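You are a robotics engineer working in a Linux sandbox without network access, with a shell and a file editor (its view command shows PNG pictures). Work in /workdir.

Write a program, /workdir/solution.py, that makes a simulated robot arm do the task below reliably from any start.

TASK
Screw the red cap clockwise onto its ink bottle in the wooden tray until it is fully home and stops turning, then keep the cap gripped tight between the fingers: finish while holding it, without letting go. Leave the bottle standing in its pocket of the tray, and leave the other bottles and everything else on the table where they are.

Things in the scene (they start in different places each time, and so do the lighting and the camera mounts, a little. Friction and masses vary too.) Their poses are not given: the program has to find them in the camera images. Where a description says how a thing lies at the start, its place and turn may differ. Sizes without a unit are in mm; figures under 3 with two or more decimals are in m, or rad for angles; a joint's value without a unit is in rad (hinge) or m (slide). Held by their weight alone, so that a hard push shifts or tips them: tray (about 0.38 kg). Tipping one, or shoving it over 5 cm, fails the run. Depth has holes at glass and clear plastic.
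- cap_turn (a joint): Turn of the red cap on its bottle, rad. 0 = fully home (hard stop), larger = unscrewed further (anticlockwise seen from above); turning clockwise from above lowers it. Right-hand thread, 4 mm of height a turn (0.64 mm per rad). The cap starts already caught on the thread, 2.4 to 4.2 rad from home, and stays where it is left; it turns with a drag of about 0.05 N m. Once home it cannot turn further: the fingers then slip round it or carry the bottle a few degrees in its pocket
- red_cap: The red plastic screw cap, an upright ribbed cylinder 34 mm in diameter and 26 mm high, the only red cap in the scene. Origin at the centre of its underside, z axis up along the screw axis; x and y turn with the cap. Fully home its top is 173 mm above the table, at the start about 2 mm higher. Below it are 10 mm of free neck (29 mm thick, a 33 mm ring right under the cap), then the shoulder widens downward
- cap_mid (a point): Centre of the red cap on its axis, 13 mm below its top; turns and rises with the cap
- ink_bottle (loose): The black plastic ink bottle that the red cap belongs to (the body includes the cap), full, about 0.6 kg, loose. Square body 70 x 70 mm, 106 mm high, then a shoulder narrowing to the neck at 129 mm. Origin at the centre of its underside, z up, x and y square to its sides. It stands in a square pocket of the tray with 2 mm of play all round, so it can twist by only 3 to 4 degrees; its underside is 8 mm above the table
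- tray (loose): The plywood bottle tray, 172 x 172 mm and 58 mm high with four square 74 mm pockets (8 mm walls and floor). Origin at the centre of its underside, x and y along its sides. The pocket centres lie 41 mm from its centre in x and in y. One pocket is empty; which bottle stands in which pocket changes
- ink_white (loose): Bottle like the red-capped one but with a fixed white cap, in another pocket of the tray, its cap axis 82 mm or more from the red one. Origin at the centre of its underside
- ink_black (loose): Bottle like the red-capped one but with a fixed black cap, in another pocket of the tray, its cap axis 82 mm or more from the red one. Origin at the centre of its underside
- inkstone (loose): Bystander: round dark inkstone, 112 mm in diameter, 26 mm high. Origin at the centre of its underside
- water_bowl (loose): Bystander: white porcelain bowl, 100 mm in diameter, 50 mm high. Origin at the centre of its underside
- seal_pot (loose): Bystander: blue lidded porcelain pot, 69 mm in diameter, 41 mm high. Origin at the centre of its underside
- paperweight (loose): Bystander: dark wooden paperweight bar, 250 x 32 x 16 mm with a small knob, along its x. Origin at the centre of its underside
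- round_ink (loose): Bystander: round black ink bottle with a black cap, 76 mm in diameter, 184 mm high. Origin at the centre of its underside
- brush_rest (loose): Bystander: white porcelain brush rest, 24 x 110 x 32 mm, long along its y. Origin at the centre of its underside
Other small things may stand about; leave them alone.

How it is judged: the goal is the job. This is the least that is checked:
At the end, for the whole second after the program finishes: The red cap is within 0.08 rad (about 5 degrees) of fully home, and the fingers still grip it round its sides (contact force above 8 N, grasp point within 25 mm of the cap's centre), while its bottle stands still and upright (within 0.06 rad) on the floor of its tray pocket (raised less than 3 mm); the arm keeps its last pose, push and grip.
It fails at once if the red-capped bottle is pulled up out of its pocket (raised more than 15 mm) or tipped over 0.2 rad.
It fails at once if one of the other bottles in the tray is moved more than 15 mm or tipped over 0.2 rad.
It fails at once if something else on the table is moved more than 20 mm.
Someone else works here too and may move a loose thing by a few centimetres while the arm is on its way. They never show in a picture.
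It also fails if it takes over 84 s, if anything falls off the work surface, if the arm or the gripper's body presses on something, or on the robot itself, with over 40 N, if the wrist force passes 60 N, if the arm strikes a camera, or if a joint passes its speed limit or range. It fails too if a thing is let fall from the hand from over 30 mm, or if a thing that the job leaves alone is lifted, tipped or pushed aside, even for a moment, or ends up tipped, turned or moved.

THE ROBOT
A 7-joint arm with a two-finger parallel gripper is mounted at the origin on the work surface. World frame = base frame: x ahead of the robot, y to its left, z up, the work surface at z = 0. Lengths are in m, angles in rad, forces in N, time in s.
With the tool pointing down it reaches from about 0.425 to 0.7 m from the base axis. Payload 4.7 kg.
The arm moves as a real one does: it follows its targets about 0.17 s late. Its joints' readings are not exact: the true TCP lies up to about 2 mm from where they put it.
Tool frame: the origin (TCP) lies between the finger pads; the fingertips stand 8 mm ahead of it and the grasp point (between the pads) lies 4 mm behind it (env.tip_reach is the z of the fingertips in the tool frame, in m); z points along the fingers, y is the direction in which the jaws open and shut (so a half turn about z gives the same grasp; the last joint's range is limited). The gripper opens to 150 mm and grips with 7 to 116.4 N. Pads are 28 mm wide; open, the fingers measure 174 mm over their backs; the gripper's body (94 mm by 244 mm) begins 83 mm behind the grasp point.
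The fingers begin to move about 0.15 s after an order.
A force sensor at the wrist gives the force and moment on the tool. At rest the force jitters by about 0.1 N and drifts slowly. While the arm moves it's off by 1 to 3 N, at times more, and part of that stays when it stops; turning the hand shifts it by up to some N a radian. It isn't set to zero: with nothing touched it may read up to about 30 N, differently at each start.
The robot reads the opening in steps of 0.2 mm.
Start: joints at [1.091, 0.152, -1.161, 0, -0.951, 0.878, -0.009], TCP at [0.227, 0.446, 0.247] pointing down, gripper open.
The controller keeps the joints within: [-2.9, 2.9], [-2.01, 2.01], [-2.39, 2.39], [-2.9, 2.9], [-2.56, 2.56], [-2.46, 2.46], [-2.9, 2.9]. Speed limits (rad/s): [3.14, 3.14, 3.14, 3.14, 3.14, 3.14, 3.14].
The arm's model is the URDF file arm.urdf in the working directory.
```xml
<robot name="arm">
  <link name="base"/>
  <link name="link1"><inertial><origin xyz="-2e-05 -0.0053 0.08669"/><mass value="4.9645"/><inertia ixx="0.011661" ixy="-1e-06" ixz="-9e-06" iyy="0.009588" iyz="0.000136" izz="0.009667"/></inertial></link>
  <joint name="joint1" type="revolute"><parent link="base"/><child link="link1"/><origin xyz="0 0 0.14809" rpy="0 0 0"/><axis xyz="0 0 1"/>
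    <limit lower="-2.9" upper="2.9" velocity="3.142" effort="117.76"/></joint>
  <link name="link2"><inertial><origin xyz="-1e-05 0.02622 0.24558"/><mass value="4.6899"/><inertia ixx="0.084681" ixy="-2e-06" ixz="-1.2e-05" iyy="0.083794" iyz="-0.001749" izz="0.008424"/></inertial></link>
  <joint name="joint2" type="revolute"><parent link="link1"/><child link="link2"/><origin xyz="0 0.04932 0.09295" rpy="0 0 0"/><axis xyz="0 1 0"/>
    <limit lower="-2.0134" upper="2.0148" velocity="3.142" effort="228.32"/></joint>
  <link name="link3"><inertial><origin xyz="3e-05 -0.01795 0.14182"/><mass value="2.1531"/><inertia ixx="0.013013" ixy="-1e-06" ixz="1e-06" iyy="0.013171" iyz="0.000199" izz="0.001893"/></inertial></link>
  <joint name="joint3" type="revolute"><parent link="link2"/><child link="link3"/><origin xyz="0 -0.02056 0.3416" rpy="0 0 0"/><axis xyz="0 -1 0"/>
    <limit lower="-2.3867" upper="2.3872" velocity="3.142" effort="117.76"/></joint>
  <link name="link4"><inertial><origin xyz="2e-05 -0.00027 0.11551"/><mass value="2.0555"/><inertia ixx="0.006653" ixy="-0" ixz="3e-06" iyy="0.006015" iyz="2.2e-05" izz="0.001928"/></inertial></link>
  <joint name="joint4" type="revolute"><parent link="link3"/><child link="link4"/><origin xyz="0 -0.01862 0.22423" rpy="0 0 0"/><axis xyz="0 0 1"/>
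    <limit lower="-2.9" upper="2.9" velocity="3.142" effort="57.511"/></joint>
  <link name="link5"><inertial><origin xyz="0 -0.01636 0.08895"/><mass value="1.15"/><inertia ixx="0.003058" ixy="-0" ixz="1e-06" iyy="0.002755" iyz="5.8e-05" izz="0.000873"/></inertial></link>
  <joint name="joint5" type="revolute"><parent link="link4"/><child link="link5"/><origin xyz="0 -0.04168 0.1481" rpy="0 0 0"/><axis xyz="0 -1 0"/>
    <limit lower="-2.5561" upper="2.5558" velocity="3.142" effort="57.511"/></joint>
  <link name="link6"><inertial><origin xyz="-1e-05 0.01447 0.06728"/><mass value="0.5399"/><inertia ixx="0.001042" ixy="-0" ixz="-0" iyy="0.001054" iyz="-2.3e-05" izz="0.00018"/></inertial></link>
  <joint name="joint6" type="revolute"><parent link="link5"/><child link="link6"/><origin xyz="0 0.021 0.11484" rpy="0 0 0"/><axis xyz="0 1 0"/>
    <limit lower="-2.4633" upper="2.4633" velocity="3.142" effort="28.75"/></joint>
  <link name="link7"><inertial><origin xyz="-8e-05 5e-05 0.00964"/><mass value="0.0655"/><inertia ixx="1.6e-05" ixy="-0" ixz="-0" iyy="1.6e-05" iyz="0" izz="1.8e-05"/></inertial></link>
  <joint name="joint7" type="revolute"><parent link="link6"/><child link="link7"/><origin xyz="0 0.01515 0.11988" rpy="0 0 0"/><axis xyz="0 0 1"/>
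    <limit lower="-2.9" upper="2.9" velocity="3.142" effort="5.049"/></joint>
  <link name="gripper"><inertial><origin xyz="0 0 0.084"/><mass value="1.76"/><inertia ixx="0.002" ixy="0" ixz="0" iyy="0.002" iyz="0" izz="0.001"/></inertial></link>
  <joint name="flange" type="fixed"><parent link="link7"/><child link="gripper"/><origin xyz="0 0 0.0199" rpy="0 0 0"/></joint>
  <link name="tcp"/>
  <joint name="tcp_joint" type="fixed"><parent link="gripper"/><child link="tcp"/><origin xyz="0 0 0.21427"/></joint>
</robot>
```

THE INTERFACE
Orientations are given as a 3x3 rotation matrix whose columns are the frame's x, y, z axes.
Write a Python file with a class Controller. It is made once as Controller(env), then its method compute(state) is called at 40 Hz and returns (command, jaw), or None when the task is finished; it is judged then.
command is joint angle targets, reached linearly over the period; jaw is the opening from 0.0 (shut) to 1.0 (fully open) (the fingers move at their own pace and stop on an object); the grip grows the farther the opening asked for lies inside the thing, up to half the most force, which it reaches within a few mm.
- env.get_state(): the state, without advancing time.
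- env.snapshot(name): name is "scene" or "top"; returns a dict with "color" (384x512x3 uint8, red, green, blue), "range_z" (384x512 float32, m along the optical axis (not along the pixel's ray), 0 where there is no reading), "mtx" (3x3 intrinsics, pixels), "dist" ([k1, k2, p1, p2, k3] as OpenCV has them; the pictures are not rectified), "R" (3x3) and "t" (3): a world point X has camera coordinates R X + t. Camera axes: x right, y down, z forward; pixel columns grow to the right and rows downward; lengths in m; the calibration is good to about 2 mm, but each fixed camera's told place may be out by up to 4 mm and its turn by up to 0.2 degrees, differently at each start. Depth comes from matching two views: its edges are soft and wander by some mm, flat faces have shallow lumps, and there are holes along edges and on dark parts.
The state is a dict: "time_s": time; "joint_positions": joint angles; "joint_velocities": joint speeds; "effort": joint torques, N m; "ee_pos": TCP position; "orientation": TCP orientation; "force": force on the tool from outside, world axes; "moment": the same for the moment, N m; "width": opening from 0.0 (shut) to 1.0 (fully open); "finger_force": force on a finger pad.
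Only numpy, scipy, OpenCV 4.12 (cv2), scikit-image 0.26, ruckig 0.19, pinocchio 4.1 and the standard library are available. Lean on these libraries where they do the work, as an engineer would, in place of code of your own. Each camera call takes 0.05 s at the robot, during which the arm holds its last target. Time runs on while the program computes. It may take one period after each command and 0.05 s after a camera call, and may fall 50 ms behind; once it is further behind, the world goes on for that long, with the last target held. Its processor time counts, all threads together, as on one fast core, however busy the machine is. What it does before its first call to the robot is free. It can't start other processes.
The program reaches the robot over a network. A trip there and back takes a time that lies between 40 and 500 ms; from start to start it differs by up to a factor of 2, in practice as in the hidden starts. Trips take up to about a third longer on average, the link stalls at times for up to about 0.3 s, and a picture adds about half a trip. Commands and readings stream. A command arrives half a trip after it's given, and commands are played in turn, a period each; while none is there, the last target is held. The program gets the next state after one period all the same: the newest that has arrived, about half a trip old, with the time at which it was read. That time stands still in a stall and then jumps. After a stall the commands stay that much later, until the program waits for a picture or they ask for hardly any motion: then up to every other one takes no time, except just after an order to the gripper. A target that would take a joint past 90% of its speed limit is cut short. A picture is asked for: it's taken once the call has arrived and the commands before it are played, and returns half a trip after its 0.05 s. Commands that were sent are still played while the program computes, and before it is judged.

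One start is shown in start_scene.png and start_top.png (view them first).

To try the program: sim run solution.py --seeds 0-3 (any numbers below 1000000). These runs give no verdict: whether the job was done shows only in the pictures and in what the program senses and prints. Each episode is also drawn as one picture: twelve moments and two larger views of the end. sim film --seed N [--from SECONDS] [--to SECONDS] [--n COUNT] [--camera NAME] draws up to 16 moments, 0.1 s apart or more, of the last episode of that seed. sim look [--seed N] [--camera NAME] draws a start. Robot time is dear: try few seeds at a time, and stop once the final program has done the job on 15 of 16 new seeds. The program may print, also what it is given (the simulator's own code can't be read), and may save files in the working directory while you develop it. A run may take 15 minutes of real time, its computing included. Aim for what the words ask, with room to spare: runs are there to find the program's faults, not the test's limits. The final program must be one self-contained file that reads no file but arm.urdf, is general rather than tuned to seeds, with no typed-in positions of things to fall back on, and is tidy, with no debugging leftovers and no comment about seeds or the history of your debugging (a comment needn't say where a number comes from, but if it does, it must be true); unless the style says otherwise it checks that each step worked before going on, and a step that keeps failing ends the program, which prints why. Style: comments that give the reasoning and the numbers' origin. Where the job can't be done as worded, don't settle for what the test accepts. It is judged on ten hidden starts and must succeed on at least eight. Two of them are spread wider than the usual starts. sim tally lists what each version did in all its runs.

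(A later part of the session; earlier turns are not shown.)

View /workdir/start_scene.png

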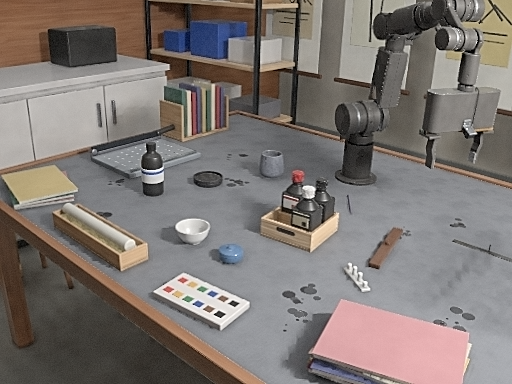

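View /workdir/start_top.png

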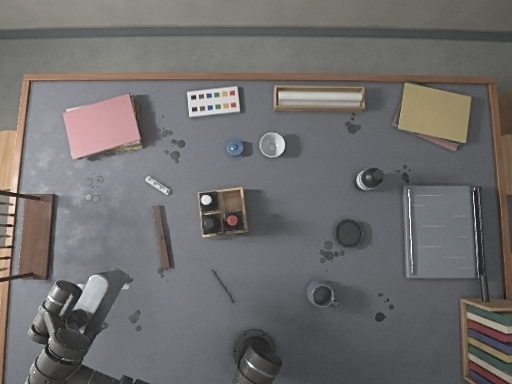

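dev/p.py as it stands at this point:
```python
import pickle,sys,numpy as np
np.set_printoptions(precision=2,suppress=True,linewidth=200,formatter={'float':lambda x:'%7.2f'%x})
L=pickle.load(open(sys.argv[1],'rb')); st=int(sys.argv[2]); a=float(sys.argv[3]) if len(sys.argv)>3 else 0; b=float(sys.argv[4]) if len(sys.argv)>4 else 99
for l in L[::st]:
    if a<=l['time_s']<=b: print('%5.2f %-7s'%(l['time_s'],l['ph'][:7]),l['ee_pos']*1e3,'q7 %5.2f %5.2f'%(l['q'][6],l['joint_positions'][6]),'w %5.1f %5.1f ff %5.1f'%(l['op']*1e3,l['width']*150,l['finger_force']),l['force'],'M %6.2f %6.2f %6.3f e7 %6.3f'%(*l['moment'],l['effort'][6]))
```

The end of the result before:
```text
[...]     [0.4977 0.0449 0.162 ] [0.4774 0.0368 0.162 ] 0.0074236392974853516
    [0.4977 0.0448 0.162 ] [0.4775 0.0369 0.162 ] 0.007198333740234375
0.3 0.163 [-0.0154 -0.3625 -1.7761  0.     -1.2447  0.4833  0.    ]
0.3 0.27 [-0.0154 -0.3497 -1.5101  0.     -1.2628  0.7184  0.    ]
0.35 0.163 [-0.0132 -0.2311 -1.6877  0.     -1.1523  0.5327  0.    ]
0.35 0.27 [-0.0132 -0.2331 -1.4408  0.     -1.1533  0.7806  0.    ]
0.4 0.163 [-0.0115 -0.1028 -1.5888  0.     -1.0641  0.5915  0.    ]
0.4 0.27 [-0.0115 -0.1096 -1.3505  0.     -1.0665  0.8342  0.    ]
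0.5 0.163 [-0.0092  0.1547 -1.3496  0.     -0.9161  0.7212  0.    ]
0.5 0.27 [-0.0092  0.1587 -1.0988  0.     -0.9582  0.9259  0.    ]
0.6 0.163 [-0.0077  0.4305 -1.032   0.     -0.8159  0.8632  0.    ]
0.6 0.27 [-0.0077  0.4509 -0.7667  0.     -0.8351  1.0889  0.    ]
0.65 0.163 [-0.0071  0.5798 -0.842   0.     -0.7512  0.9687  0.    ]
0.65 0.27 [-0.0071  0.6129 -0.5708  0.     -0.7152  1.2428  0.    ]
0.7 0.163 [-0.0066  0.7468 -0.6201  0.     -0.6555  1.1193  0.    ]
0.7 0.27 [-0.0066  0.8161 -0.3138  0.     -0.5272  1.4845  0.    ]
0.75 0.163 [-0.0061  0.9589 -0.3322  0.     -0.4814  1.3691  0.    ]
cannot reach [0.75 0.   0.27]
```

```bash
cd /workdir; sim run dev/exp1.py --seeds 0; python dev/p.py dev/log.pkl 8
```

```text
seed 0: ran (43.64 s)
  peaks (forces smoothed over 0.04 s; joint_speed as a share of its limit): {'wrist_N': 5.9, 'joint_speed': 0.57}
  printed:
    [0.49766896 0.04485962 0.162     ] [0.47732097 0.03677813 0.162     ]
    err [-1.72558645e-04  9.10787618e-05  1.80580080e-05  2.86673744e-04
     -2.31792185e-06  2.85090133e-06  3.03096452e-05]
    err [-2.10984176e-04  7.43751256e-05 -7.49962413e-06  3.18558271e-04
     -2.80886212e-05 -2.73068307e-05 -2.03201720e-05]
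    [0.47795752 0.0376354  0.162     ]
    touch 0.03791110962923446 1.0
    touch 0.03911943184849293 1.0
seed 0 drawn, picture: /workdir/pics/film_6_0.png
1 run
 0.00 go      [ 223.23  442.14  237.47] q7 -0.01 -0.01 w  66.0 150.0 ff   0.0 [   3.82    7.22  -12.08] M   0.33  -0.05  0.071 e7  0.068
 0.82 go      [ 223.65  442.93  238.57] q7 -0.03 -0.01 w  66.0 150.0 ff   0.0 [   3.96    8.13   -8.32] M   0.42  -0.08  0.077 e7 -0.034
 1.03 go      [ 223.51  442.67  238.06] q7 -0.14 -0.01 w  66.0 145.3 ff   0.0 [   4.24    7.97   -9.88] M   0.39  -0.08  0.064 e7 -0.133
 1.22 go      [ 228.13  440.40  238.66] q7 -0.33 -0.04 w  66.0 108.1 ff   0.0 [   1.96    9.36  -11.08] M   0.50   0.18  0.104 e7 -0.068
 1.43 go      [ 268.56  419.16  243.42] q7 -0.56 -0.14 w  66.0  68.3 ff   0.0 [   2.96    8.36  -10.12] M   0.52   0.06  0.075 e7 -0.190
 1.62 go      [ 325.38  377.69  247.27] q7 -0.79 -0.30 w  66.0  66.0 ff   0.0 [   3.23   10.38   -8.55] M   0.49  -0.04  0.069 e7 -0.154
 1.83 go      [ 397.25  302.49  252.97] q7 -1.00 -0.54 w  66.0  66.0 ff   0.0 [   4.46    9.13   -9.28] M   0.41  -0.11  0.065 e7 -0.183
 2.02 go      [ 446.07  225.50  257.93] q7 -1.14 -0.75 w  66.0  66.0 ff   0.0 [   4.85    8.06   -9.21] M   0.39  -0.14  0.088 e7 -0.272
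 2.23 go      [ 483.87  127.31  263.32] q7 -1.18 -0.98 w  66.0  66.0 ff   0.0 [   4.88    7.36   -8.45] M   0.28  -0.12  0.076 e7 -0.322
 2.43 go      [ 495.22   67.19  266.41] q7 -1.18 -1.12 w  66.0  66.0 ff   0.0 [   4.45    6.82  -10.18] M   0.22  -0.06  0.083 e7 -0.215
 2.62 go      [ 497.32   45.97  268.06] q7 -1.18 -1.17 w  66.0  66.0 ff   0.0 [   3.89    6.43   -9.61] M   0.20  -0.05  0.077 e7 -0.280
 2.83 go      [ 497.58   44.75  269.25] q7 -1.18 -1.18 w  66.0  66.0 ff   0.0 [   3.61    8.25   -9.46] M   0.37  -0.02  0.089 e7 -0.208
 3.03 go      [ 498.81   44.86  267.61] q7 -1.18 -1.18 w  66.0  66.0 ff   0.0 [   4.45    7.65   -6.94] M   0.35  -0.08  0.084 e7 -0.139
 3.23 go      [ 497.78   44.76  250.71] q7 -1.18 -1.18 w  66.0  66.0 ff   0.0 [   4.22    7.40   -9.15] M   0.34  -0.06  0.074 e7 -0.178
 3.42 go      [ 498.00   44.80  233.14] q7 -1.18 -1.18 w  66.0  66.0 ff   0.0 [   2.89    7.91   -9.14] M   0.36  -0.03  0.075 e7 -0.138
 3.63 hover   [ 497.76   44.83  219.32] q7 -1.18 -1.18 w  66.0  66.0 ff   0.0 [   3.41    7.74  -10.48] M   0.37  -0.04  0.083 e7 -0.043
 3.83 hover   [ 497.65   44.76  214.05] q7 -1.18 -1.18 w  66.0  66.0 ff   0.0 [   3.92    7.77   -9.39] M   0.36  -0.05  0.079 e7  0.017
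 4.03 hover   [ 497.78   44.35  213.27] q7 -1.18 -1.18 w  66.0  66.0 ff   0.0 [   3.54    7.84   -9.18] M   0.33  -0.04  0.079 e7  0.108
 4.23 hover   [ 497.69   44.76  213.11] q7 -1.18 -1.18 w  66.0  66.0 ff   0.0 [   3.76    8.04   -9.28] M   0.38  -0.04  0.082 e7  0.092
 4.43 hover   [ 497.72   44.80  213.10] q7 -1.18 -1.18 w  66.0  66.0 ff   0.0 [   3.69    8.12   -9.35] M   0.36  -0.04  0.090 e7  0.236
 4.63 hover   [ 497.70   44.80  213.06] q7 -1.18 -1.18 w  66.0  66.0 ff   0.0 [   3.75    8.11   -9.32] M   0.36  -0.03  0.074 e7  0.279
 4.83 hover   [ 497.66   44.82  213.08] q7 -1.18 -1.18 w  66.0  66.0 ff   0.0 [   3.69    8.03   -9.33] M   0.36  -0.05  0.081 e7  0.226
 5.03 hover   [ 497.69   44.82  213.04] q7 -1.18 -1.18 w  66.0  66.0 ff   0.0 [   3.71    8.06   -9.36] M   0.37  -0.04  0.078 e7  0.216
 5.22 hover   [ 497.68   44.78  213.03] q7 -1.18 -1.18 w  66.0  66.0 ff   0.0 [   3.71    8.03   -9.28] M   0.37  -0.03  0.076 e7  0.026
 5.43 hover   [ 497.70   44.80  213.08] q7 -1.18 -1.18 w  66.0  66.0 ff   0.0 [   3.71    8.13   -9.39] M   0.37  -0.04  0.072 e7  0.326
 5.63 hover   [ 497.68   44.82  213.07] q7 -1.18 -1.18 w  66.0  66.0 ff   0.0 [   3.68    8.06   -9.30] M   0.37  -0.05  0.065 e7  0.152
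 5.81 hover   [ 497.67   44.79  213.06] q7 -1.18 -1.18 w  66.0  66.0 ff   0.0 [   3.75    8.18   -9.38] M   0.36  -0.05  0.073 e7  0.204
 6.03 hover   [ 497.67   44.83  213.05] q7 -1.18 -1.18 w  66.0  66.0 ff   0.0 [   3.74    8.07   -9.33] M   0.36  -0.04  0.060 e7  0.136
 6.23 hover   [ 497.66   44.82  213.04] q7 -1.18 -1.18 w  66.0  66.0 ff   0.0 [   3.68    8.07   -9.31] M   0.36  -0.04  0.083 e7  0.256
 6.43 hover   [ 497.69   44.80  213.09] q7 -1.18 -1.18 w  66.0  66.0 ff   0.0 [   3.69    8.05   -9.31] M   0.36  -0.03  0.078 e7  0.206
 6.62 hover   [ 497.68   44.81  213.07] q7 -1.18 -1.18 w  66.0  66.0 ff   0.0 [   3.63    8.07   -9.31] M   0.36  -0.04  0.085 e7  0.143
 6.83 hover   [ 497.65   44.80  213.03] q7 -1.18 -1.18 w  66.0  66.0 ff   0.0 [   3.60    8.14   -9.29] M   0.35  -0.03  0.080 e7  0.214
 7.03 hover   [ 497.66   44.80  213.06] q7 -1.18 -1.18 w  66.0  66.0 ff   0.0 [   3.74    7.99   -9.34] M   0.36  -0.04  0.080 e7  0.228
 7.23 hover   [ 497.67   44.79  213.03] q7 -1.18 -1.18 w  66.0  66.0 ff   0.0 [   3.72    8.11   -9.33] M   0.37  -0.04  0.081 e7  0.226
 7.43 hover   [ 497.68   44.82  213.04] q7 -1.18 -1.18 w  66.0  66.0 ff   0.0 [   3.72    8.08   -9.32] M   0.36  -0.05  0.072 e7  0.149
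 7.99 down    [ 497.68   44.81  213.06] q7 -1.18 -1.18 w  66.0  66.0 ff   0.0 [   3.72    8.04   -9.37] M   0.38  -0.04  0.086 e7  0.221
 8.20 down    [ 497.67   44.79  213.04] q7 -1.18 -1.18 w  66.0  66.0 ff   0.0 [   3.78    8.08   -9.37] M   0.36  -0.04  0.071 e7  0.180
 8.38 down    [ 497.68   44.81  213.06] q7 -1.18 -1.18 w  66.0  66.0 ff   0.0 [   3.71    8.16   -9.35] M   0.36  -0.04  0.085 e7  0.230
 8.60 down    [ 497.74   44.82  211.10] q7 -1.18 -1.18 w  66.0  66.0 ff   0.0 [   3.99    7.83   -9.34] M   0.36  -0.07  0.073 e7  0.222
 8.80 down    [ 498.09   44.87  206.18] q7 -1.18 -1.18 w  66.0  66.0 ff   0.0 [   4.08    8.10   -9.31] M   0.37  -0.04  0.075 e7  0.088
 9.00 down    [ 498.30   45.33  198.52] q7 -1.18 -1.18 w  66.0  66.0 ff   0.0 [   3.58    7.65   -8.72] M   0.37  -0.03  0.071 e7  0.143
 9.20 down    [ 498.44   45.30  189.19] q7 -1.18 -1.18 w  66.0  66.0 ff   0.0 [   3.93    7.39   -9.41] M   0.35  -0.04  0.077 e7  0.109
 9.40 down    [ 498.28   45.28  179.27] q7 -1.18 -1.18 w  66.0  66.0 ff   0.0 [   3.29    7.80   -8.89] M   0.35  -0.03  0.076 e7  0.065
 9.60 down    [ 497.94   45.22  170.67] q7 -1.18 -1.18 w  66.0  66.0 ff   0.0 [   4.25    7.54   -8.71] M   0.35  -0.04  0.081 e7 -0.060
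 9.78 pos     [ 497.76   45.21  165.79] q7 -1.18 -1.18 w  66.0  66.0 ff   0.0 [   3.75    7.75   -9.34] M   0.35  -0.05  0.077 e7  0.003
 9.97 pos     [ 497.64   45.22  163.51] q7 -1.18 -1.18 w  66.0  66.0 ff   0.0 [   3.50    7.71   -9.06] M   0.34  -0.04  0.083 e7 -0.050
10.19 pos     [ 497.68   45.22  163.07] q7 -1.18 -1.18 w  66.0  66.0 ff   0.0 [   3.82    7.89   -8.90] M   0.34  -0.06  0.083 e7 -0.127
10.40 pos     [ 497.67   45.22  162.98] q7 -1.18 -1.18 w  66.0  66.0 ff   0.0 [   3.74    7.79   -8.97] M   0.35  -0.03  0.082 e7 -0.224
10.58 pos     [ 497.65   45.23  162.98] q7 -1.18 -1.18 w  66.0  66.0 ff   0.0 [   3.79    7.78   -9.00] M   0.34  -0.03  0.076 e7 -0.234
10.79 pos     [ 497.65   45.13  162.95] q7 -1.18 -1.18 w  66.0  66.0 ff   0.0 [   3.52    7.60   -8.92] M   0.34  -0.05  0.084 e7 -0.182
11.00 pos     [ 497.68   44.87  162.96] q7 -1.18 -1.18 w  66.0  66.0 ff   0.0 [   3.88    7.90   -9.07] M   0.36  -0.04  0.080 e7 -0.137
11.19 pos     [ 497.68   44.83  162.95] q7 -1.18 -1.18 w  66.0  66.0 ff   0.0 [   3.74    7.90   -9.01] M   0.36  -0.04  0.071 e7 -0.130
11.40 touch0  [ 497.68   44.83  162.97] q7 -1.18 -1.18 w  54.6  66.0 ff   0.0 [   3.71    7.83   -8.93] M   0.34  -0.04  0.086 e7 -0.160
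11.60 touch0  [ 497.68   44.84  162.97] q7 -1.18 -1.18 w  53.0  66.0 ff   0.0 [   3.71    7.87   -9.03] M   0.35  -0.05  0.076 e7 -0.160
11.78 touch0  [ 497.69   44.84  162.96] q7 -1.18 -1.18 w  51.4  55.7 ff   0.0 [   3.83    7.89   -9.00] M   0.35  -0.04  0.084 e7 -0.117
11.99 touch0  [ 497.70   44.81  162.98] q7 -1.18 -1.18 w  49.8  53.3 ff   0.0 [   3.82    7.93   -9.01] M   0.35  -0.03  0.084 e7 -0.172
12.20 touch0  [ 497.68   44.82  162.97] q7 -1.18 -1.18 w  48.2  51.7 ff   0.0 [   3.84    7.90   -9.02] M   0.35  -0.05  0.075 e7 -0.107
12.40 touch0  [ 497.65   44.81  162.93] q7 -1.18 -1.18 w  46.6  50.1 ff   0.0 [   3.76    7.93   -9.01] M   0.36  -0.04  0.072 e7 -0.177
12.60 touch0  [ 497.67   44.82  162.93] q7 -1.18 -1.18 w  45.0  48.5 ff   0.0 [   3.90    7.88   -9.03] M   0.36  -0.05  0.080 e7 -0.121
12.80 touch0  [ 497.66   44.83  162.93] q7 -1.18 -1.18 w  43.4  47.0 ff   0.0 [   3.80    7.97   -9.01] M   0.35  -0.05  0.072 e7 -0.081
12.99 touch0  [ 497.67   44.84  162.95] q7 -1.18 -1.18 w  41.8  45.5 ff   0.0 [   3.83    7.88   -8.94] M   0.34  -0.06  0.076 e7 -0.151
13.19 touch0  [ 497.69   44.83  162.96] q7 -1.18 -1.18 w  40.2  43.8 ff   0.0 [   3.87    7.94   -9.07] M   0.36  -0.05  0.083 e7 -0.165
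13.40 touch0  [ 497.70   44.83  162.99] q7 -1.18 -1.18 w  38.6  42.1 ff   0.0 [   3.77    7.90   -9.04] M   0.36  -0.04  0.066 e7 -0.189
13.58 touch0  [ 497.67   44.85  162.96] q7 -1.18 -1.18 w  37.0  40.6 ff   0.0 [   3.79    7.95   -9.03] M   0.35  -0.05  0.076 e7 -0.149
13.79 touch0  [ 497.70   44.83  162.97] q7 -1.18 -1.18 w  35.4  39.0 ff   0.0 [   3.73    7.89   -9.08] M   0.35  -0.05  0.082 e7 -0.251
13.97 touch0  [ 497.23   44.88  162.94] q7 -1.18 -1.18 w  56.0  37.6 ff   0.2 [   3.09    8.30   -8.69] M   0.44   0.01  0.062 e7 -0.094
14.20 touch0  [ 496.22   44.81  162.95] q7 -1.18 -1.18 w  56.0  35.8 ff   0.2 [   3.45    8.58   -9.20] M   0.47   0.02  0.056 e7 -0.088
14.38 touch0  [ 495.45   44.79  162.96] q7 -1.18 -1.18 w  56.0  34.3 ff   0.2 [   3.41    8.38   -9.26] M   0.47   0.02  0.074 e7 -0.283
14.58 touch0  [ 495.52   44.70  162.97] q7 -1.18 -1.18 w  56.0  55.0 ff   0.0 [   3.75    7.91   -9.35] M   0.35  -0.04  0.083 e7 -0.139
14.79 pos     [ 495.53   44.72  162.94] q7 -1.18 -1.18 w  56.0  56.0 ff   0.0 [   3.84    7.78   -9.29] M   0.34  -0.07  0.074 e7 -0.086
15.00 pos     [ 495.53   44.75  163.00] q7 -1.22 -1.18 w  56.0  56.0 ff   0.0 [   3.71    7.78   -9.38] M   0.34  -0.05  0.067 e7 -0.244
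15.19 pos     [ 495.70   44.76  162.98] q7 -1.40 -1.18 w  56.0  56.0 ff   0.0 [   3.70    8.01   -9.10] M   0.36  -0.02  0.084 e7 -0.122
15.38 pos     [ 496.86   44.85  162.98] q7 -1.72 -1.22 w  56.0  56.0 ff   0.0 [   3.72    7.38   -9.33] M   0.35  -0.03  0.064 e7 -0.207
15.58 pos     [ 496.96   44.83  162.99] q7 -2.08 -1.38 w  56.0  56.0 ff   0.0 [   3.65    6.93   -9.27] M   0.32  -0.04  0.073 e7 -0.242
15.79 pos     [ 496.33   44.80  162.21] q7 -2.43 -1.69 w  56.0  56.0 ff   0.0 [   4.04    8.13   -9.50] M   0.30  -0.00  0.057 e7 -0.204
16.00 pos     [ 495.85   44.78  161.69] q7 -2.67 -2.05 w  56.0  56.0 ff   0.0 [   2.57    7.62   -8.51] M   0.24  -0.02  0.056 e7 -0.217
16.19 pos     [ 495.93   44.77  161.25] q7 -2.75 -2.38 w  56.0  56.0 ff   0.0 [   3.23    6.89   -9.69] M   0.21  -0.04  0.070 e7 -0.222
16.40 pos     [ 495.69   44.76  160.88] q7 -2.75 -2.63 w  56.0  56.0 ff   0.0 [   1.74    6.31   -9.03] M   0.17  -0.05  0.036 e7 -0.092
16.60 pos     [ 495.60   44.74  160.74] q7 -2.75 -2.73 w  56.0  56.0 ff   0.0 [   2.39    6.72   -9.28] M   0.17  -0.06  0.021 e7 -0.096
16.79 pos     [ 496.03   44.78  160.81] q7 -2.75 -2.75 w  56.0  56.0 ff   0.0 [   2.49    6.85  -10.11] M   0.17  -0.06  0.015 e7 -0.161
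16.99 pos     [ 496.34   44.79  162.33] q7 -2.75 -2.75 w  56.0  56.0 ff   0.0 [   2.58    6.51   -9.33] M   0.15  -0.05  0.010 e7 -0.178
17.19 pos     [ 496.72   45.22  162.90] q7 -2.75 -2.75 w  56.0  56.0 ff   0.0 [   2.78    6.71   -9.33] M   0.17  -0.07  0.009 e7 -0.238
17.40 pos     [ 496.29   45.58  162.97] q7 -2.75 -2.75 w  56.0  56.0 ff   0.0 [   2.40    6.53   -9.43] M   0.15  -0.05  0.018 e7 -0.204
17.59 pos     [ 496.17   45.74  162.94] q7 -2.75 -2.75 w  56.0  56.0 ff   0.0 [   2.49    6.50   -9.56] M   0.16  -0.06  0.018 e7 -0.147
17.80 pos     [ 496.16   45.73  162.97] q7 -2.75 -2.75 w  56.0  56.0 ff   0.0 [   2.43    6.54   -9.52] M   0.15  -0.04  0.013 e7 -0.128
18.00 touch1  [ 496.18   45.74  162.97] q7 -2.75 -2.75 w  54.4  56.0 ff   0.0 [   2.47    6.52   -9.50] M   0.16  -0.05  0.016 e7 -0.115
18.19 touch1  [ 496.12   45.72  162.97] q7 -2.75 -2.75 w  52.8  56.0 ff   0.0 [   2.42    6.43   -9.50] M   0.16  -0.05  0.009 e7  0.074
18.40 touch1  [ 496.14   45.72  162.95] q7 -2.75 -2.75 w  51.2  54.7 ff   0.0 [   2.51    6.44   -9.57] M   0.15  -0.04  0.018 e7  0.070
18.57 touch1  [ 496.13   45.72  162.95] q7 -2.75 -2.75 w  49.6  53.3 ff   0.0 [   2.43    6.43   -9.46] M   0.15  -0.04  0.019 e7  0.025
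18.80 touch1  [ 496.13   45.76  162.95] q7 -2.75 -2.75 w  48.0  51.5 ff   0.0 [   2.43    6.44   -9.66] M   0.16  -0.05  0.012 e7  0.032
18.98 touch1  [ 496.14   45.75  162.96] q7 -2.75 -2.75 w  46.4  50.0 ff   0.0 [   2.48    6.41   -9.58] M   0.15  -0.05  0.011 e7  0.012
19.20 touch1  [ 496.12   45.73  162.95] q7 -2.75 -2.75 w  44.8  48.3 ff   0.0 [   2.51    6.39   -9.54] M   0.16  -0.04  0.003 e7  0.096
19.40 touch1  [ 496.14   45.73  162.95] q7 -2.75 -2.75 w  43.2  46.7 ff   0.0 [   2.40    6.35   -9.57] M   0.14  -0.04  0.015 e7  0.036
19.59 touch1  [ 496.14   45.72  162.97] q7 -2.75 -2.75 w  41.6  45.2 ff   0.0 [   2.46    6.45   -9.56] M   0.16  -0.03  0.011 e7  0.050
19.79 touch1  [ 496.14   45.76  162.97] q7 -2.75 -2.75 w  40.0  43.7 ff   0.0 [   2.43    6.51   -9.51] M   0.14  -0.05  0.024 e7  0.001
20.00 touch1  [ 496.13   45.73  162.95] q7 -2.75 -2.75 w  38.4  42.0 ff   0.0 [   2.50    6.49   -9.53] M   0.16  -0.05  0.017 e7  0.011
20.19 touch1  [ 496.17   45.43  162.98] q7 -2.75 -2.75 w  36.8  40.5 ff   0.0 [   2.49    6.47   -9.37] M   0.15  -0.04  0.030 e7  0.086
20.38 touch1  [ 496.01   44.84  162.97] q7 -2.75 -2.75 w  56.0  39.0 ff   0.5 [   2.33    5.35   -9.23] M  -0.10  -0.02  0.023 e7  0.099
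20.60 touch1  [ 495.80   44.55  163.06] q7 -2.75 -2.75 w  56.0  37.2 ff   0.8 [   2.69    4.85   -8.34] M  -0.22  -0.02  0.021 e7  0.116
20.80 touch1  [ 495.62   44.46  163.10] q7 -2.75 -2.75 w  56.0  36.6 ff   0.4 [   2.78    5.63   -9.51] M  -0.02  -0.09  0.020 e7  0.123
20.98 touch1  [ 495.75   44.77  162.91] q7 -2.75 -2.75 w  56.0  55.0 ff   0.0 [   2.65    6.46   -9.75] M   0.16  -0.05  0.008 e7 -0.060
21.19 pos     [ 495.82   44.75  163.00] q7 -2.75 -2.75 w  56.0  56.0 ff   0.0 [   2.58    6.60   -9.15] M   0.17  -0.05  0.018 e7 -0.017
21.38 pos     [ 495.85   44.74  163.01] q7 -2.75 -2.75 w  56.0  56.0 ff   0.0 [   2.43    6.74   -9.20] M   0.16  -0.06  0.014 e7  0.015
21.60 pos     [ 495.78   44.74  162.95] q7 -2.75 -2.75 w  56.0  56.0 ff   0.0 [   2.65    6.80   -9.43] M   0.16  -0.06  0.016 e7 -0.005
21.78 pos     [ 495.63   44.76  162.99] q7 -2.75 -2.75 w  56.0  56.0 ff   0.0 [   2.78    7.11   -9.39] M   0.18  -0.05  0.026 e7  0.159
21.99 pos     [ 495.05   44.08  162.99] q7 -2.75 -2.75 w  56.0  56.0 ff   0.0 [   2.49    6.76   -9.14] M   0.18  -0.05  0.019 e7  0.132
22.20 pos     [ 495.05   42.90  162.99] q7 -2.75 -2.75 w  56.0  56.0 ff   0.0 [   2.53    6.94   -9.48] M   0.18  -0.06  0.015 e7  0.135
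22.39 pos     [ 495.08   42.42  162.95] q7 -2.75 -2.75 w  56.0  56.0 ff   0.0 [   2.48    7.05   -9.42] M   0.18  -0.04  0.017 e7  0.082
22.59 pos     [ 495.06   42.79  162.94] q7 -2.75 -2.75 w  56.0  56.0 ff   0.0 [   2.36    7.11   -9.20] M   0.21  -0.05  0.014 e7  0.190
22.80 pos     [ 495.02   42.93  162.97] q7 -2.75 -2.75 w  56.0  56.0 ff   0.0 [   2.54    6.88   -9.51] M   0.17  -0.05  0.008 e7  0.173
23.00 grip    [ 495.08   42.96  162.97] q7 -2.75 -2.75 w  38.0  56.0 ff   0.0 [   2.55    6.85   -9.41] M   0.17  -0.05  0.018 e7  0.198
23.19 grip    [ 495.04   43.00  162.97] q7 -2.75 -2.75 w  38.0  56.0 ff   0.0 [   2.54    6.79   -9.41] M   0.18  -0.06  0.013 e7  0.188
23.39 grip    [ 495.04   43.00  162.94] q7 -2.75 -2.75 w  38.0  45.6 ff   0.0 [   2.51    6.86   -9.50] M   0.17  -0.05  0.020 e7  0.185
23.59 grip    [ 495.04   42.99  162.96] q7 -2.75 -2.75 w  38.0  38.1 ff   0.0 [   2.65    6.82   -9.39] M   0.16  -0.05  0.015 e7  0.232
23.77 grip    [ 495.04   43.02  162.96] q7 -2.75 -2.75 w  38.0  38.1 ff   0.0 [   2.55    6.83   -9.38] M   0.16  -0.04  0.013 e7  0.129
24.00 grip    [ 495.06   43.02  162.98] q7 -2.75 -2.75 w  37.8  38.1 ff   0.0 [   2.47    6.77   -9.47] M   0.16  -0.05  0.015 e7  0.222
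24.06 grip    [ 495.03   43.02  162.95] q7 -2.75 -2.75 w  37.4  38.1 ff   0.0 [   2.54    6.78   -9.52] M   0.16  -0.06  0.016 e7  0.172
24.38 grip    [ 495.05   43.01  162.96] q7 -2.75 -2.75 w  37.0  37.9 ff   0.0 [   2.54    6.72   -9.51] M   0.16  -0.05  0.008 e7  0.187
24.60 grip    [ 495.05   43.02  162.96] q7 -2.75 -2.75 w  36.6  37.9 ff   0.0 [   2.60    6.80   -9.44] M   0.17  -0.05  0.010 e7  0.146
24.80 grip    [ 495.03   43.00  162.96] q7 -2.75 -2.75 w  36.2  37.6 ff   0.0 [   2.57    6.92   -9.45] M   0.16  -0.05  0.004 e7  0.274
24.98 grip    [ 495.03   43.04  162.96] q7 -2.75 -2.75 w  35.8  37.2 ff   0.0 [   2.55    6.79   -9.41] M   0.16  -0.04  0.011 e7  0.239
25.20 grip    [ 495.01   42.98  162.93] q7 -2.75 -2.75 w  35.4  36.7 ff   0.0 [   2.55    6.79   -9.44] M   0.16  -0.05  0.018 e7  0.197
25.39 grip    [ 495.02   43.02  162.98] q7 -2.75 -2.75 w  35.0  36.4 ff   0.0 [   2.53    6.77   -9.46] M   0.16  -0.06  0.015 e7  0.103
25.60 grip    [ 495.06   43.00  162.96] q7 -2.75 -2.75 w  34.6  35.9 ff   0.0 [   2.51    6.72   -9.45] M   0.16  -0.05  0.013 e7  0.227
25.80 grip    [ 495.03   43.02  162.94] q7 -2.75 -2.75 w  34.2  35.5 ff   0.0 [   2.45    6.75   -9.48] M   0.17  -0.06 -0.000 e7  0.216
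26.00 grip    [ 495.03   43.01  162.96] q7 -2.75 -2.75 w  33.8  35.2 ff   0.0 [   2.57    6.79   -9.45] M   0.18  -0.06  0.019 e7  0.096
26.19 grip    [ 494.98   42.91  162.95] q7 -2.75 -2.75 w  33.5  34.7 ff   0.3 [   2.23    6.13   -9.39] M   0.03  -0.01  0.025 e7  0.124
26.38 grip    [ 494.95   42.75  162.98] q7 -2.75 -2.75 w  33.5  34.4 ff   0.3 [   2.17    5.86   -9.39] M   0.04   0.00  0.027 e7  0.241
26.60 grip    [ 494.89   42.65  162.96] q7 -2.75 -2.75 w  33.5  34.0 ff   1.0 [   2.18    5.35   -9.12] M  -0.12  -0.00  0.032 e7  0.190
26.78 grip    [ 494.90   42.66  162.98] q7 -2.75 -2.75 w  33.5  33.7 ff   9.3 [   2.29    5.26   -9.08] M  -0.14   0.00  0.020 e7  0.184
26.92 grip    [ 494.89   42.67  162.99] q7 -2.75 -2.75 w  33.5  33.7 ff  10.0 [   2.26    5.33   -9.12] M  -0.14  -0.01  0.030 e7  0.165
27.20 grip    [ 494.88   42.64  162.95] q7 -2.75 -2.75 w  33.5  33.7 ff  10.0 [   2.21    5.28   -9.10] M  -0.14  -0.00  0.028 e7  0.122
27.39 turn    [ 494.90   42.67  162.96] q7 -2.74 -2.75 w  33.5  33.7 ff  10.0 [   2.25    5.40   -9.22] M  -0.15  -0.01  0.034 e7  0.212
27.60 turn    [ 494.92   42.64  162.98] q7 -2.66 -2.75 w  33.5  33.7 ff  10.0 [   2.30    5.32   -9.11] M  -0.14   0.01  0.015 e7  0.210
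27.79 turn    [ 494.82   42.80  162.98] q7 -2.58 -2.73 w  33.5  33.7 ff   9.9 [   2.26    6.83   -9.10] M   0.14   0.00  0.064 e7  0.256
28.00 turn    [ 494.84   42.80  162.94] q7 -2.50 -2.66 w  33.5  33.7 ff  10.0 [   2.61    6.77   -9.45] M   0.15  -0.06  0.071 e7  0.193
28.20 turn    [ 494.81   42.78  162.93] q7 -2.42 -2.58 w  33.5  33.7 ff  10.0 [   2.33    6.81  -10.38] M   0.15  -0.07  0.085 e7  0.236
28.39 turn    [ 494.79   42.78  162.86] q7 -2.34 -2.50 w  33.5  33.7 ff  10.0 [   2.99    6.74  -10.39] M   0.13  -0.07  0.080 e7  0.268
28.42 turn    [ 494.79   42.74  162.84] q7 -2.26 -2.49 w  33.5  33.7 ff  10.0 [   2.22    6.65  -10.12] M   0.14  -0.07  0.083 e7  0.134
28.80 turn    [ 494.78   42.77  162.78] q7 -2.18 -2.39 w  33.5  33.7 ff  10.0 [   2.91    6.94   -9.34] M   0.12  -0.08  0.092 e7  0.337
29.00 turn    [ 494.80   42.76  162.73] q7 -2.10 -2.35 w  33.5  33.7 ff  10.0 [   2.85    6.65   -8.28] M   0.09   0.03  0.083 e7  0.199
29.19 turn    [ 494.80   42.78  162.72] q7 -2.02 -2.28 w  33.5  33.7 ff  10.0 [   2.42    6.20   -8.62] M   0.08   0.03  0.099 e7  0.228
29.39 turn    [ 494.74   42.73  162.63] q7 -1.94 -2.20 w  33.5  33.7 ff  10.0 [   2.10    6.87   -8.84] M   0.08   0.05  0.102 e7  0.226
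29.57 turn    [ 494.72   42.74  162.58] q7 -1.86 -2.13 w  33.5  33.7 ff  10.0 [   1.99    6.95   -9.00] M   0.08   0.05  0.124 e7  0.339
29.80 turn    [ 494.71   42.73  162.53] q7 -1.78 -2.04 w  33.5  33.7 ff  10.0 [   2.52    7.42   -8.85] M   0.09   0.04  0.113 e7  0.327
29.99 turn    [ 494.70   42.72  162.48] q7 -1.70 -1.96 w  33.5  33.7 ff  10.0 [   2.82    7.43   -9.24] M   0.09   0.02  0.115 e7  0.321
30.15 turn    [ 494.68   42.67  162.46] q7 -1.62 -1.90 w  33.5  33.7 ff  10.0 [   2.44    6.82   -8.52] M   0.08   0.03  0.114 e7  0.295
30.39 turn    [ 494.67   42.69  162.39] q7 -1.54 -1.80 w  33.5  33.7 ff  10.0 [   3.42    7.13   -9.31] M   0.08   0.02  0.123 e7  0.298
30.60 turn    [ 494.66   42.69  162.34] q7 -1.46 -1.72 w  33.5  33.7 ff  10.0 [   3.10    6.72   -8.90] M   0.10   0.01  0.137 e7  0.230
30.80 turn    [ 494.63   42.67  162.29] q7 -1.38 -1.64 w  33.5  33.7 ff  10.0 [   2.93    7.12   -8.80] M   0.10   0.01  0.132 e7  0.220
31.00 turn    [ 494.63   42.67  162.24] q7 -1.30 -1.56 w  33.5  33.7 ff  10.0 [   3.03    7.05   -8.76] M   0.11   0.01  0.129 e7  0.189
31.18 turn    [ 494.64   42.68  162.23] q7 -1.22 -1.48 w  33.5  33.7 ff  10.0 [   3.34    7.07   -8.94] M   0.12  -0.00  0.129 e7  0.218
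31.39 turn    [ 494.54   42.67  162.13] q7 -1.14 -1.40 w  33.5  33.7 ff  10.0 [   3.03    7.10   -9.00] M   0.13   0.02  0.126 e7  0.255
31.60 turn    [ 494.57   42.70  162.10] q7 -1.06 -1.32 w  33.5  33.7 ff  10.0 [   3.21    6.73   -8.90] M   0.14   0.02  0.142 e7  0.204
31.79 turn    [ 494.53   42.70  162.04] q7 -0.98 -1.24 w  33.5  33.7 ff   9.9 [   3.81    7.48   -9.21] M   0.16  -0.02  0.136 e7  0.230
31.99 turn    [ 494.49   42.66  161.97] q7 -0.90 -1.16 w  33.5  33.7 ff   9.9 [   3.76    7.30   -9.18] M   0.18  -0.02  0.132 e7  0.327
32.20 turn    [ 494.46   42.68  161.91] q7 -0.82 -1.08 w  33.5  33.7 ff   9.9 [   3.69    7.19   -9.30] M   0.22  -0.01  0.131 e7  0.272
32.40 turn    [ 494.46   42.69  161.87] q7 -0.74 -1.00 w  33.5  33.7 ff   9.9 [   3.89    7.65   -9.07] M   0.24  -0.03  0.134 e7  0.266
32.59 turn    [ 494.45   42.74  161.85] q7 -0.66 -0.92 w  33.5  33.7 ff   9.9 [   3.79    6.78   -9.00] M   0.25  -0.05  0.127 e7  0.338
32.80 turn    [ 494.42   42.74  161.77] q7 -0.58 -0.84 w  33.5  33.7 ff   9.9 [   3.85    7.25   -9.00] M   0.28  -0.04  0.129 e7  0.349
32.99 turn    [ 494.41   42.73  161.74] q7 -0.50 -0.76 w  33.5  33.7 ff   9.9 [   3.90    7.27   -9.17] M   0.33  -0.05  0.117 e7  0.247
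33.17 turn    [ 494.37   42.75  161.67] q7 -0.42 -0.69 w  33.5  33.7 ff   9.9 [   4.94    7.63   -8.86] M   0.33  -0.06  0.113 e7  0.262
33.40 turn    [ 494.35   42.76  161.62] q7 -0.34 -0.60 w  33.5  33.7 ff   9.9 [   4.20    7.83   -9.08] M   0.39  -0.09  0.123 e7  0.153
33.59 turn    [ 494.33   42.77  161.56] q7 -0.26 -0.52 w  33.5  33.7 ff   9.9 [   4.57    7.48   -9.45] M   0.43  -0.07  0.112 e7  0.198
33.79 turn    [ 494.36   42.79  161.54] q7 -0.18 -0.44 w  33.5  33.7 ff   9.9 [   5.04    7.31   -8.94] M   0.46  -0.09  0.114 e7  0.175
33.99 turn    [ 494.31   42.80  161.48] q7 -0.10 -0.36 w  33.5  33.7 ff   9.9 [   4.60    7.33   -9.27] M   0.50  -0.10  0.107 e7  0.234
34.20 turn    [ 494.33   42.83  161.44] q7 -0.02 -0.28 w  33.5  33.7 ff   9.9 [   4.65    7.64   -9.83] M   0.55  -0.11  0.094 e7  0.261
34.38 turn    [ 494.32   42.85  161.37] q7  0.06 -0.20 w  33.5  33.7 ff   9.9 [   4.46    7.46   -9.36] M   0.54  -0.13  0.107 e7  0.405
34.60 turn    [ 494.34   42.89  161.33] q7  0.14 -0.12 w  33.5  33.7 ff   9.9 [   4.62    7.38   -9.31] M   0.55  -0.16  0.096 e7  0.315
34.80 turn    [ 494.31   42.92  161.27] q7  0.22 -0.04 w  33.5  33.7 ff   9.9 [   4.78    7.89   -9.70] M   0.55  -0.17  0.080 e7  0.122
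34.99 turn    [ 494.29   42.97  161.20] q7  0.30  0.04 w  33.5  33.7 ff   9.9 [   4.79    7.42  -10.32] M   0.57  -0.19  0.082 e7  0.192
35.20 turn    [ 494.36   42.96  161.21] q7  0.38  0.12 w  33.5  33.7 ff   9.9 [   4.65    7.70   -9.61] M   0.57  -0.20  0.077 e7  0.334
35.40 turn    [ 494.36   42.98  161.18] q7  0.46  0.20 w  33.5  33.7 ff   9.9 [   4.92    7.24  -10.05] M   0.55  -0.23  0.068 e7  0.128
35.60 turn    [ 494.35   43.00  161.08] q7  0.54  0.28 w  33.5  33.7 ff   9.9 [   4.81    7.14   -9.95] M   0.55  -0.25  0.066 e7  0.202
35.79 turn    [ 494.37   43.01  161.05] q7  0.62  0.36 w  33.5  33.7 ff   9.9 [   5.07    7.46  -10.03] M   0.54  -0.26  0.057 e7  0.263
35.99 turn    [ 494.36   43.03  160.98] q7  0.70  0.44 w  33.5  33.7 ff   9.9 [   5.18    6.77   -9.70] M   0.53  -0.29  0.051 e7  0.222
36.20 turn    [ 494.39   43.04  160.95] q7  0.78  0.52 w  33.5  33.7 ff   9.9 [   4.77    6.79  -10.10] M   0.53  -0.30  0.053 e7  0.204
36.40 turn    [ 494.42   43.06  160.90] q7  0.86  0.60 w  33.5  33.7 ff   9.9 [   4.76    7.37  -10.55] M   0.51  -0.30  0.044 e7  0.325
36.59 turn    [ 494.39   43.08  160.83] q7  0.94  0.68 w  33.5  33.7 ff   9.9 [   4.88    7.19  -10.00] M   0.49  -0.30  0.038 e7  0.307
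36.80 turn    [ 495.10   42.50  160.81] q7  1.02  0.76 w  33.5  33.7 ff   9.9 [   5.23    4.08  -10.17] M  -0.23  -0.35  0.314 e7  0.531
37.00 turn    [ 495.52   42.07  160.85] q7  1.10  0.84 w  33.5  33.7 ff   9.9 [   5.19    3.93   -9.42] M  -0.22  -0.31  0.348 e7  0.666
37.20 turn    [ 495.43   42.01  160.88] q7  1.18  0.92 w  33.5  33.7 ff   9.9 [   4.99    3.27   -9.29] M  -0.18  -0.26  0.227 e7  0.432
37.39 hold    [ 495.24   42.10  160.90] q7  1.24  1.00 w  33.5  33.7 ff   9.9 [   4.87    3.97   -9.22] M  -0.08  -0.26  0.217 e7  0.456
37.60 hold    [ 494.86   42.49  160.83] q7  1.24  1.08 w  33.5  33.7 ff   9.9 [   4.40    4.36   -9.91] M  -0.12  -0.28  0.263 e7  0.560
37.80 hold    [ 494.69   42.70  160.87] q7  1.24  1.16 w  33.5  33.7 ff   9.9 [   4.20    5.14   -9.22] M   0.08  -0.24  0.140 e7  0.433
38.00 hold    [ 494.61   42.75  160.82] q7  1.24  1.22 w  33.5  33.7 ff   9.9 [   4.53    5.46   -9.66] M   0.11  -0.25  0.141 e7  0.417
38.19 hold    [ 494.61   42.74  160.82] q7  1.24  1.24 w  33.5  33.7 ff   9.9 [   4.60    4.88   -8.26] M   0.10  -0.27  0.243 e7  0.670
38.39 hold    [ 494.61   42.75  160.83] q7  1.24  1.24 w  33.5  33.7 ff   9.9 [   4.87    4.80   -7.45] M   0.08  -0.33  0.293 e7  0.439
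38.60 hold    [ 494.59   42.71  160.81] q7  1.24  1.24 w  33.5  33.7 ff   9.9 [   4.82    4.89   -7.36] M   0.08  -0.33  0.302 e7  0.560
38.79 hold    [ 494.63   42.73  160.82] q7  1.24  1.24 w  33.5  33.7 ff   9.9 [   4.62    4.72   -7.30] M   0.07  -0.25  0.300 e7  0.577
39.00 tight   [ 494.63   42.72  160.81] q7  1.24  1.24 w  33.2  33.7 ff   9.9 [   4.52    4.76   -7.47] M   0.08  -0.26  0.311 e7  0.625
39.20 tight   [ 494.59   42.70  160.79] q7  1.24  1.24 w  32.8  33.7 ff   9.9 [   4.53    4.85   -7.55] M   0.09  -0.27  0.302 e7  0.571
39.40 tight   [ 494.63   42.73  160.81] q7  1.24  1.24 w  32.4  33.7 ff  16.7 [   4.57    4.80   -7.47] M   0.08  -0.25  0.326 e7  0.690
39.60 tight   [ 494.63   42.73  160.81] q7  1.24  1.24 w  32.0  33.5 ff  27.2 [   4.59    4.93   -7.51] M   0.08  -0.26  0.330 e7  0.665
39.80 tight   [ 494.65   42.70  160.82] q7  1.24  1.24 w  31.6  33.4 ff  38.2 [   4.54    4.92   -7.55] M   0.08  -0.26  0.341 e7  0.620
40.00 tight   [ 494.65   42.77  160.82] q7  1.24  1.24 w  31.2  33.2 ff  49.6 [   4.67    4.50   -7.44] M  -0.12  -0.28  0.344 e7  0.689
40.19 tight   [ 494.63   42.80  160.80] q7  1.24  1.24 w  30.8  33.1 ff  58.2 [   4.82    3.78   -7.38] M  -0.18  -0.29  0.355 e7  0.651
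40.39 tight   [ 494.65   42.81  160.83] q7  1.24  1.24 w  30.4  33.1 ff  58.2 [   4.68    3.80   -7.49] M  -0.19  -0.27  0.352 e7  0.599
40.58 tight   [ 494.63   42.79  160.81] q7  1.24  1.24 w  30.0  33.1 ff  58.2 [   4.70    3.77   -7.50] M  -0.19  -0.29  0.359 e7  0.561
40.79 tight   [ 494.67   42.80  160.83] q7  1.24  1.24 w  29.6  33.1 ff  58.2 [   4.71    3.85   -7.39] M  -0.20  -0.27  0.345 e7  0.711
41.00 tight   [ 494.64   42.81  160.83] q7  1.24  1.24 w  29.2  33.1 ff  58.2 [   4.67    3.86   -7.51] M  -0.19  -0.29  0.355 e7  0.598
41.19 tight   [ 494.65   42.80  160.81] q7  1.24  1.24 w  29.0  33.1 ff  58.2 [   4.72    3.80   -7.48] M  -0.19  -0.29  0.350 e7  0.710
41.40 tight   [ 494.64   42.79  160.81] q7  1.24  1.24 w  29.0  33.1 ff  58.2 [   4.71    3.75   -7.41] M  -0.19  -0.30  0.340 e7  0.596
41.59 tight   [ 494.66   42.80  160.82] q7  1.24  1.24 w  29.0  33.1 ff  58.2 [   4.69    3.80   -7.46] M  -0.19  -0.29  0.358 e7  0.614
41.80 tight   [ 494.64   42.82  160.83] q7  1.24  1.24 w  29.0  33.1 ff  58.2 [   4.74    3.78   -7.39] M  -0.19  -0.29  0.346 e7  0.629
41.98 tight   [ 494.64   42.82  160.83] q7  1.24  1.24 w  29.0  33.1 ff  58.2 [   4.77    3.81   -7.52] M  -0.18  -0.28  0.362 e7  0.685
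```

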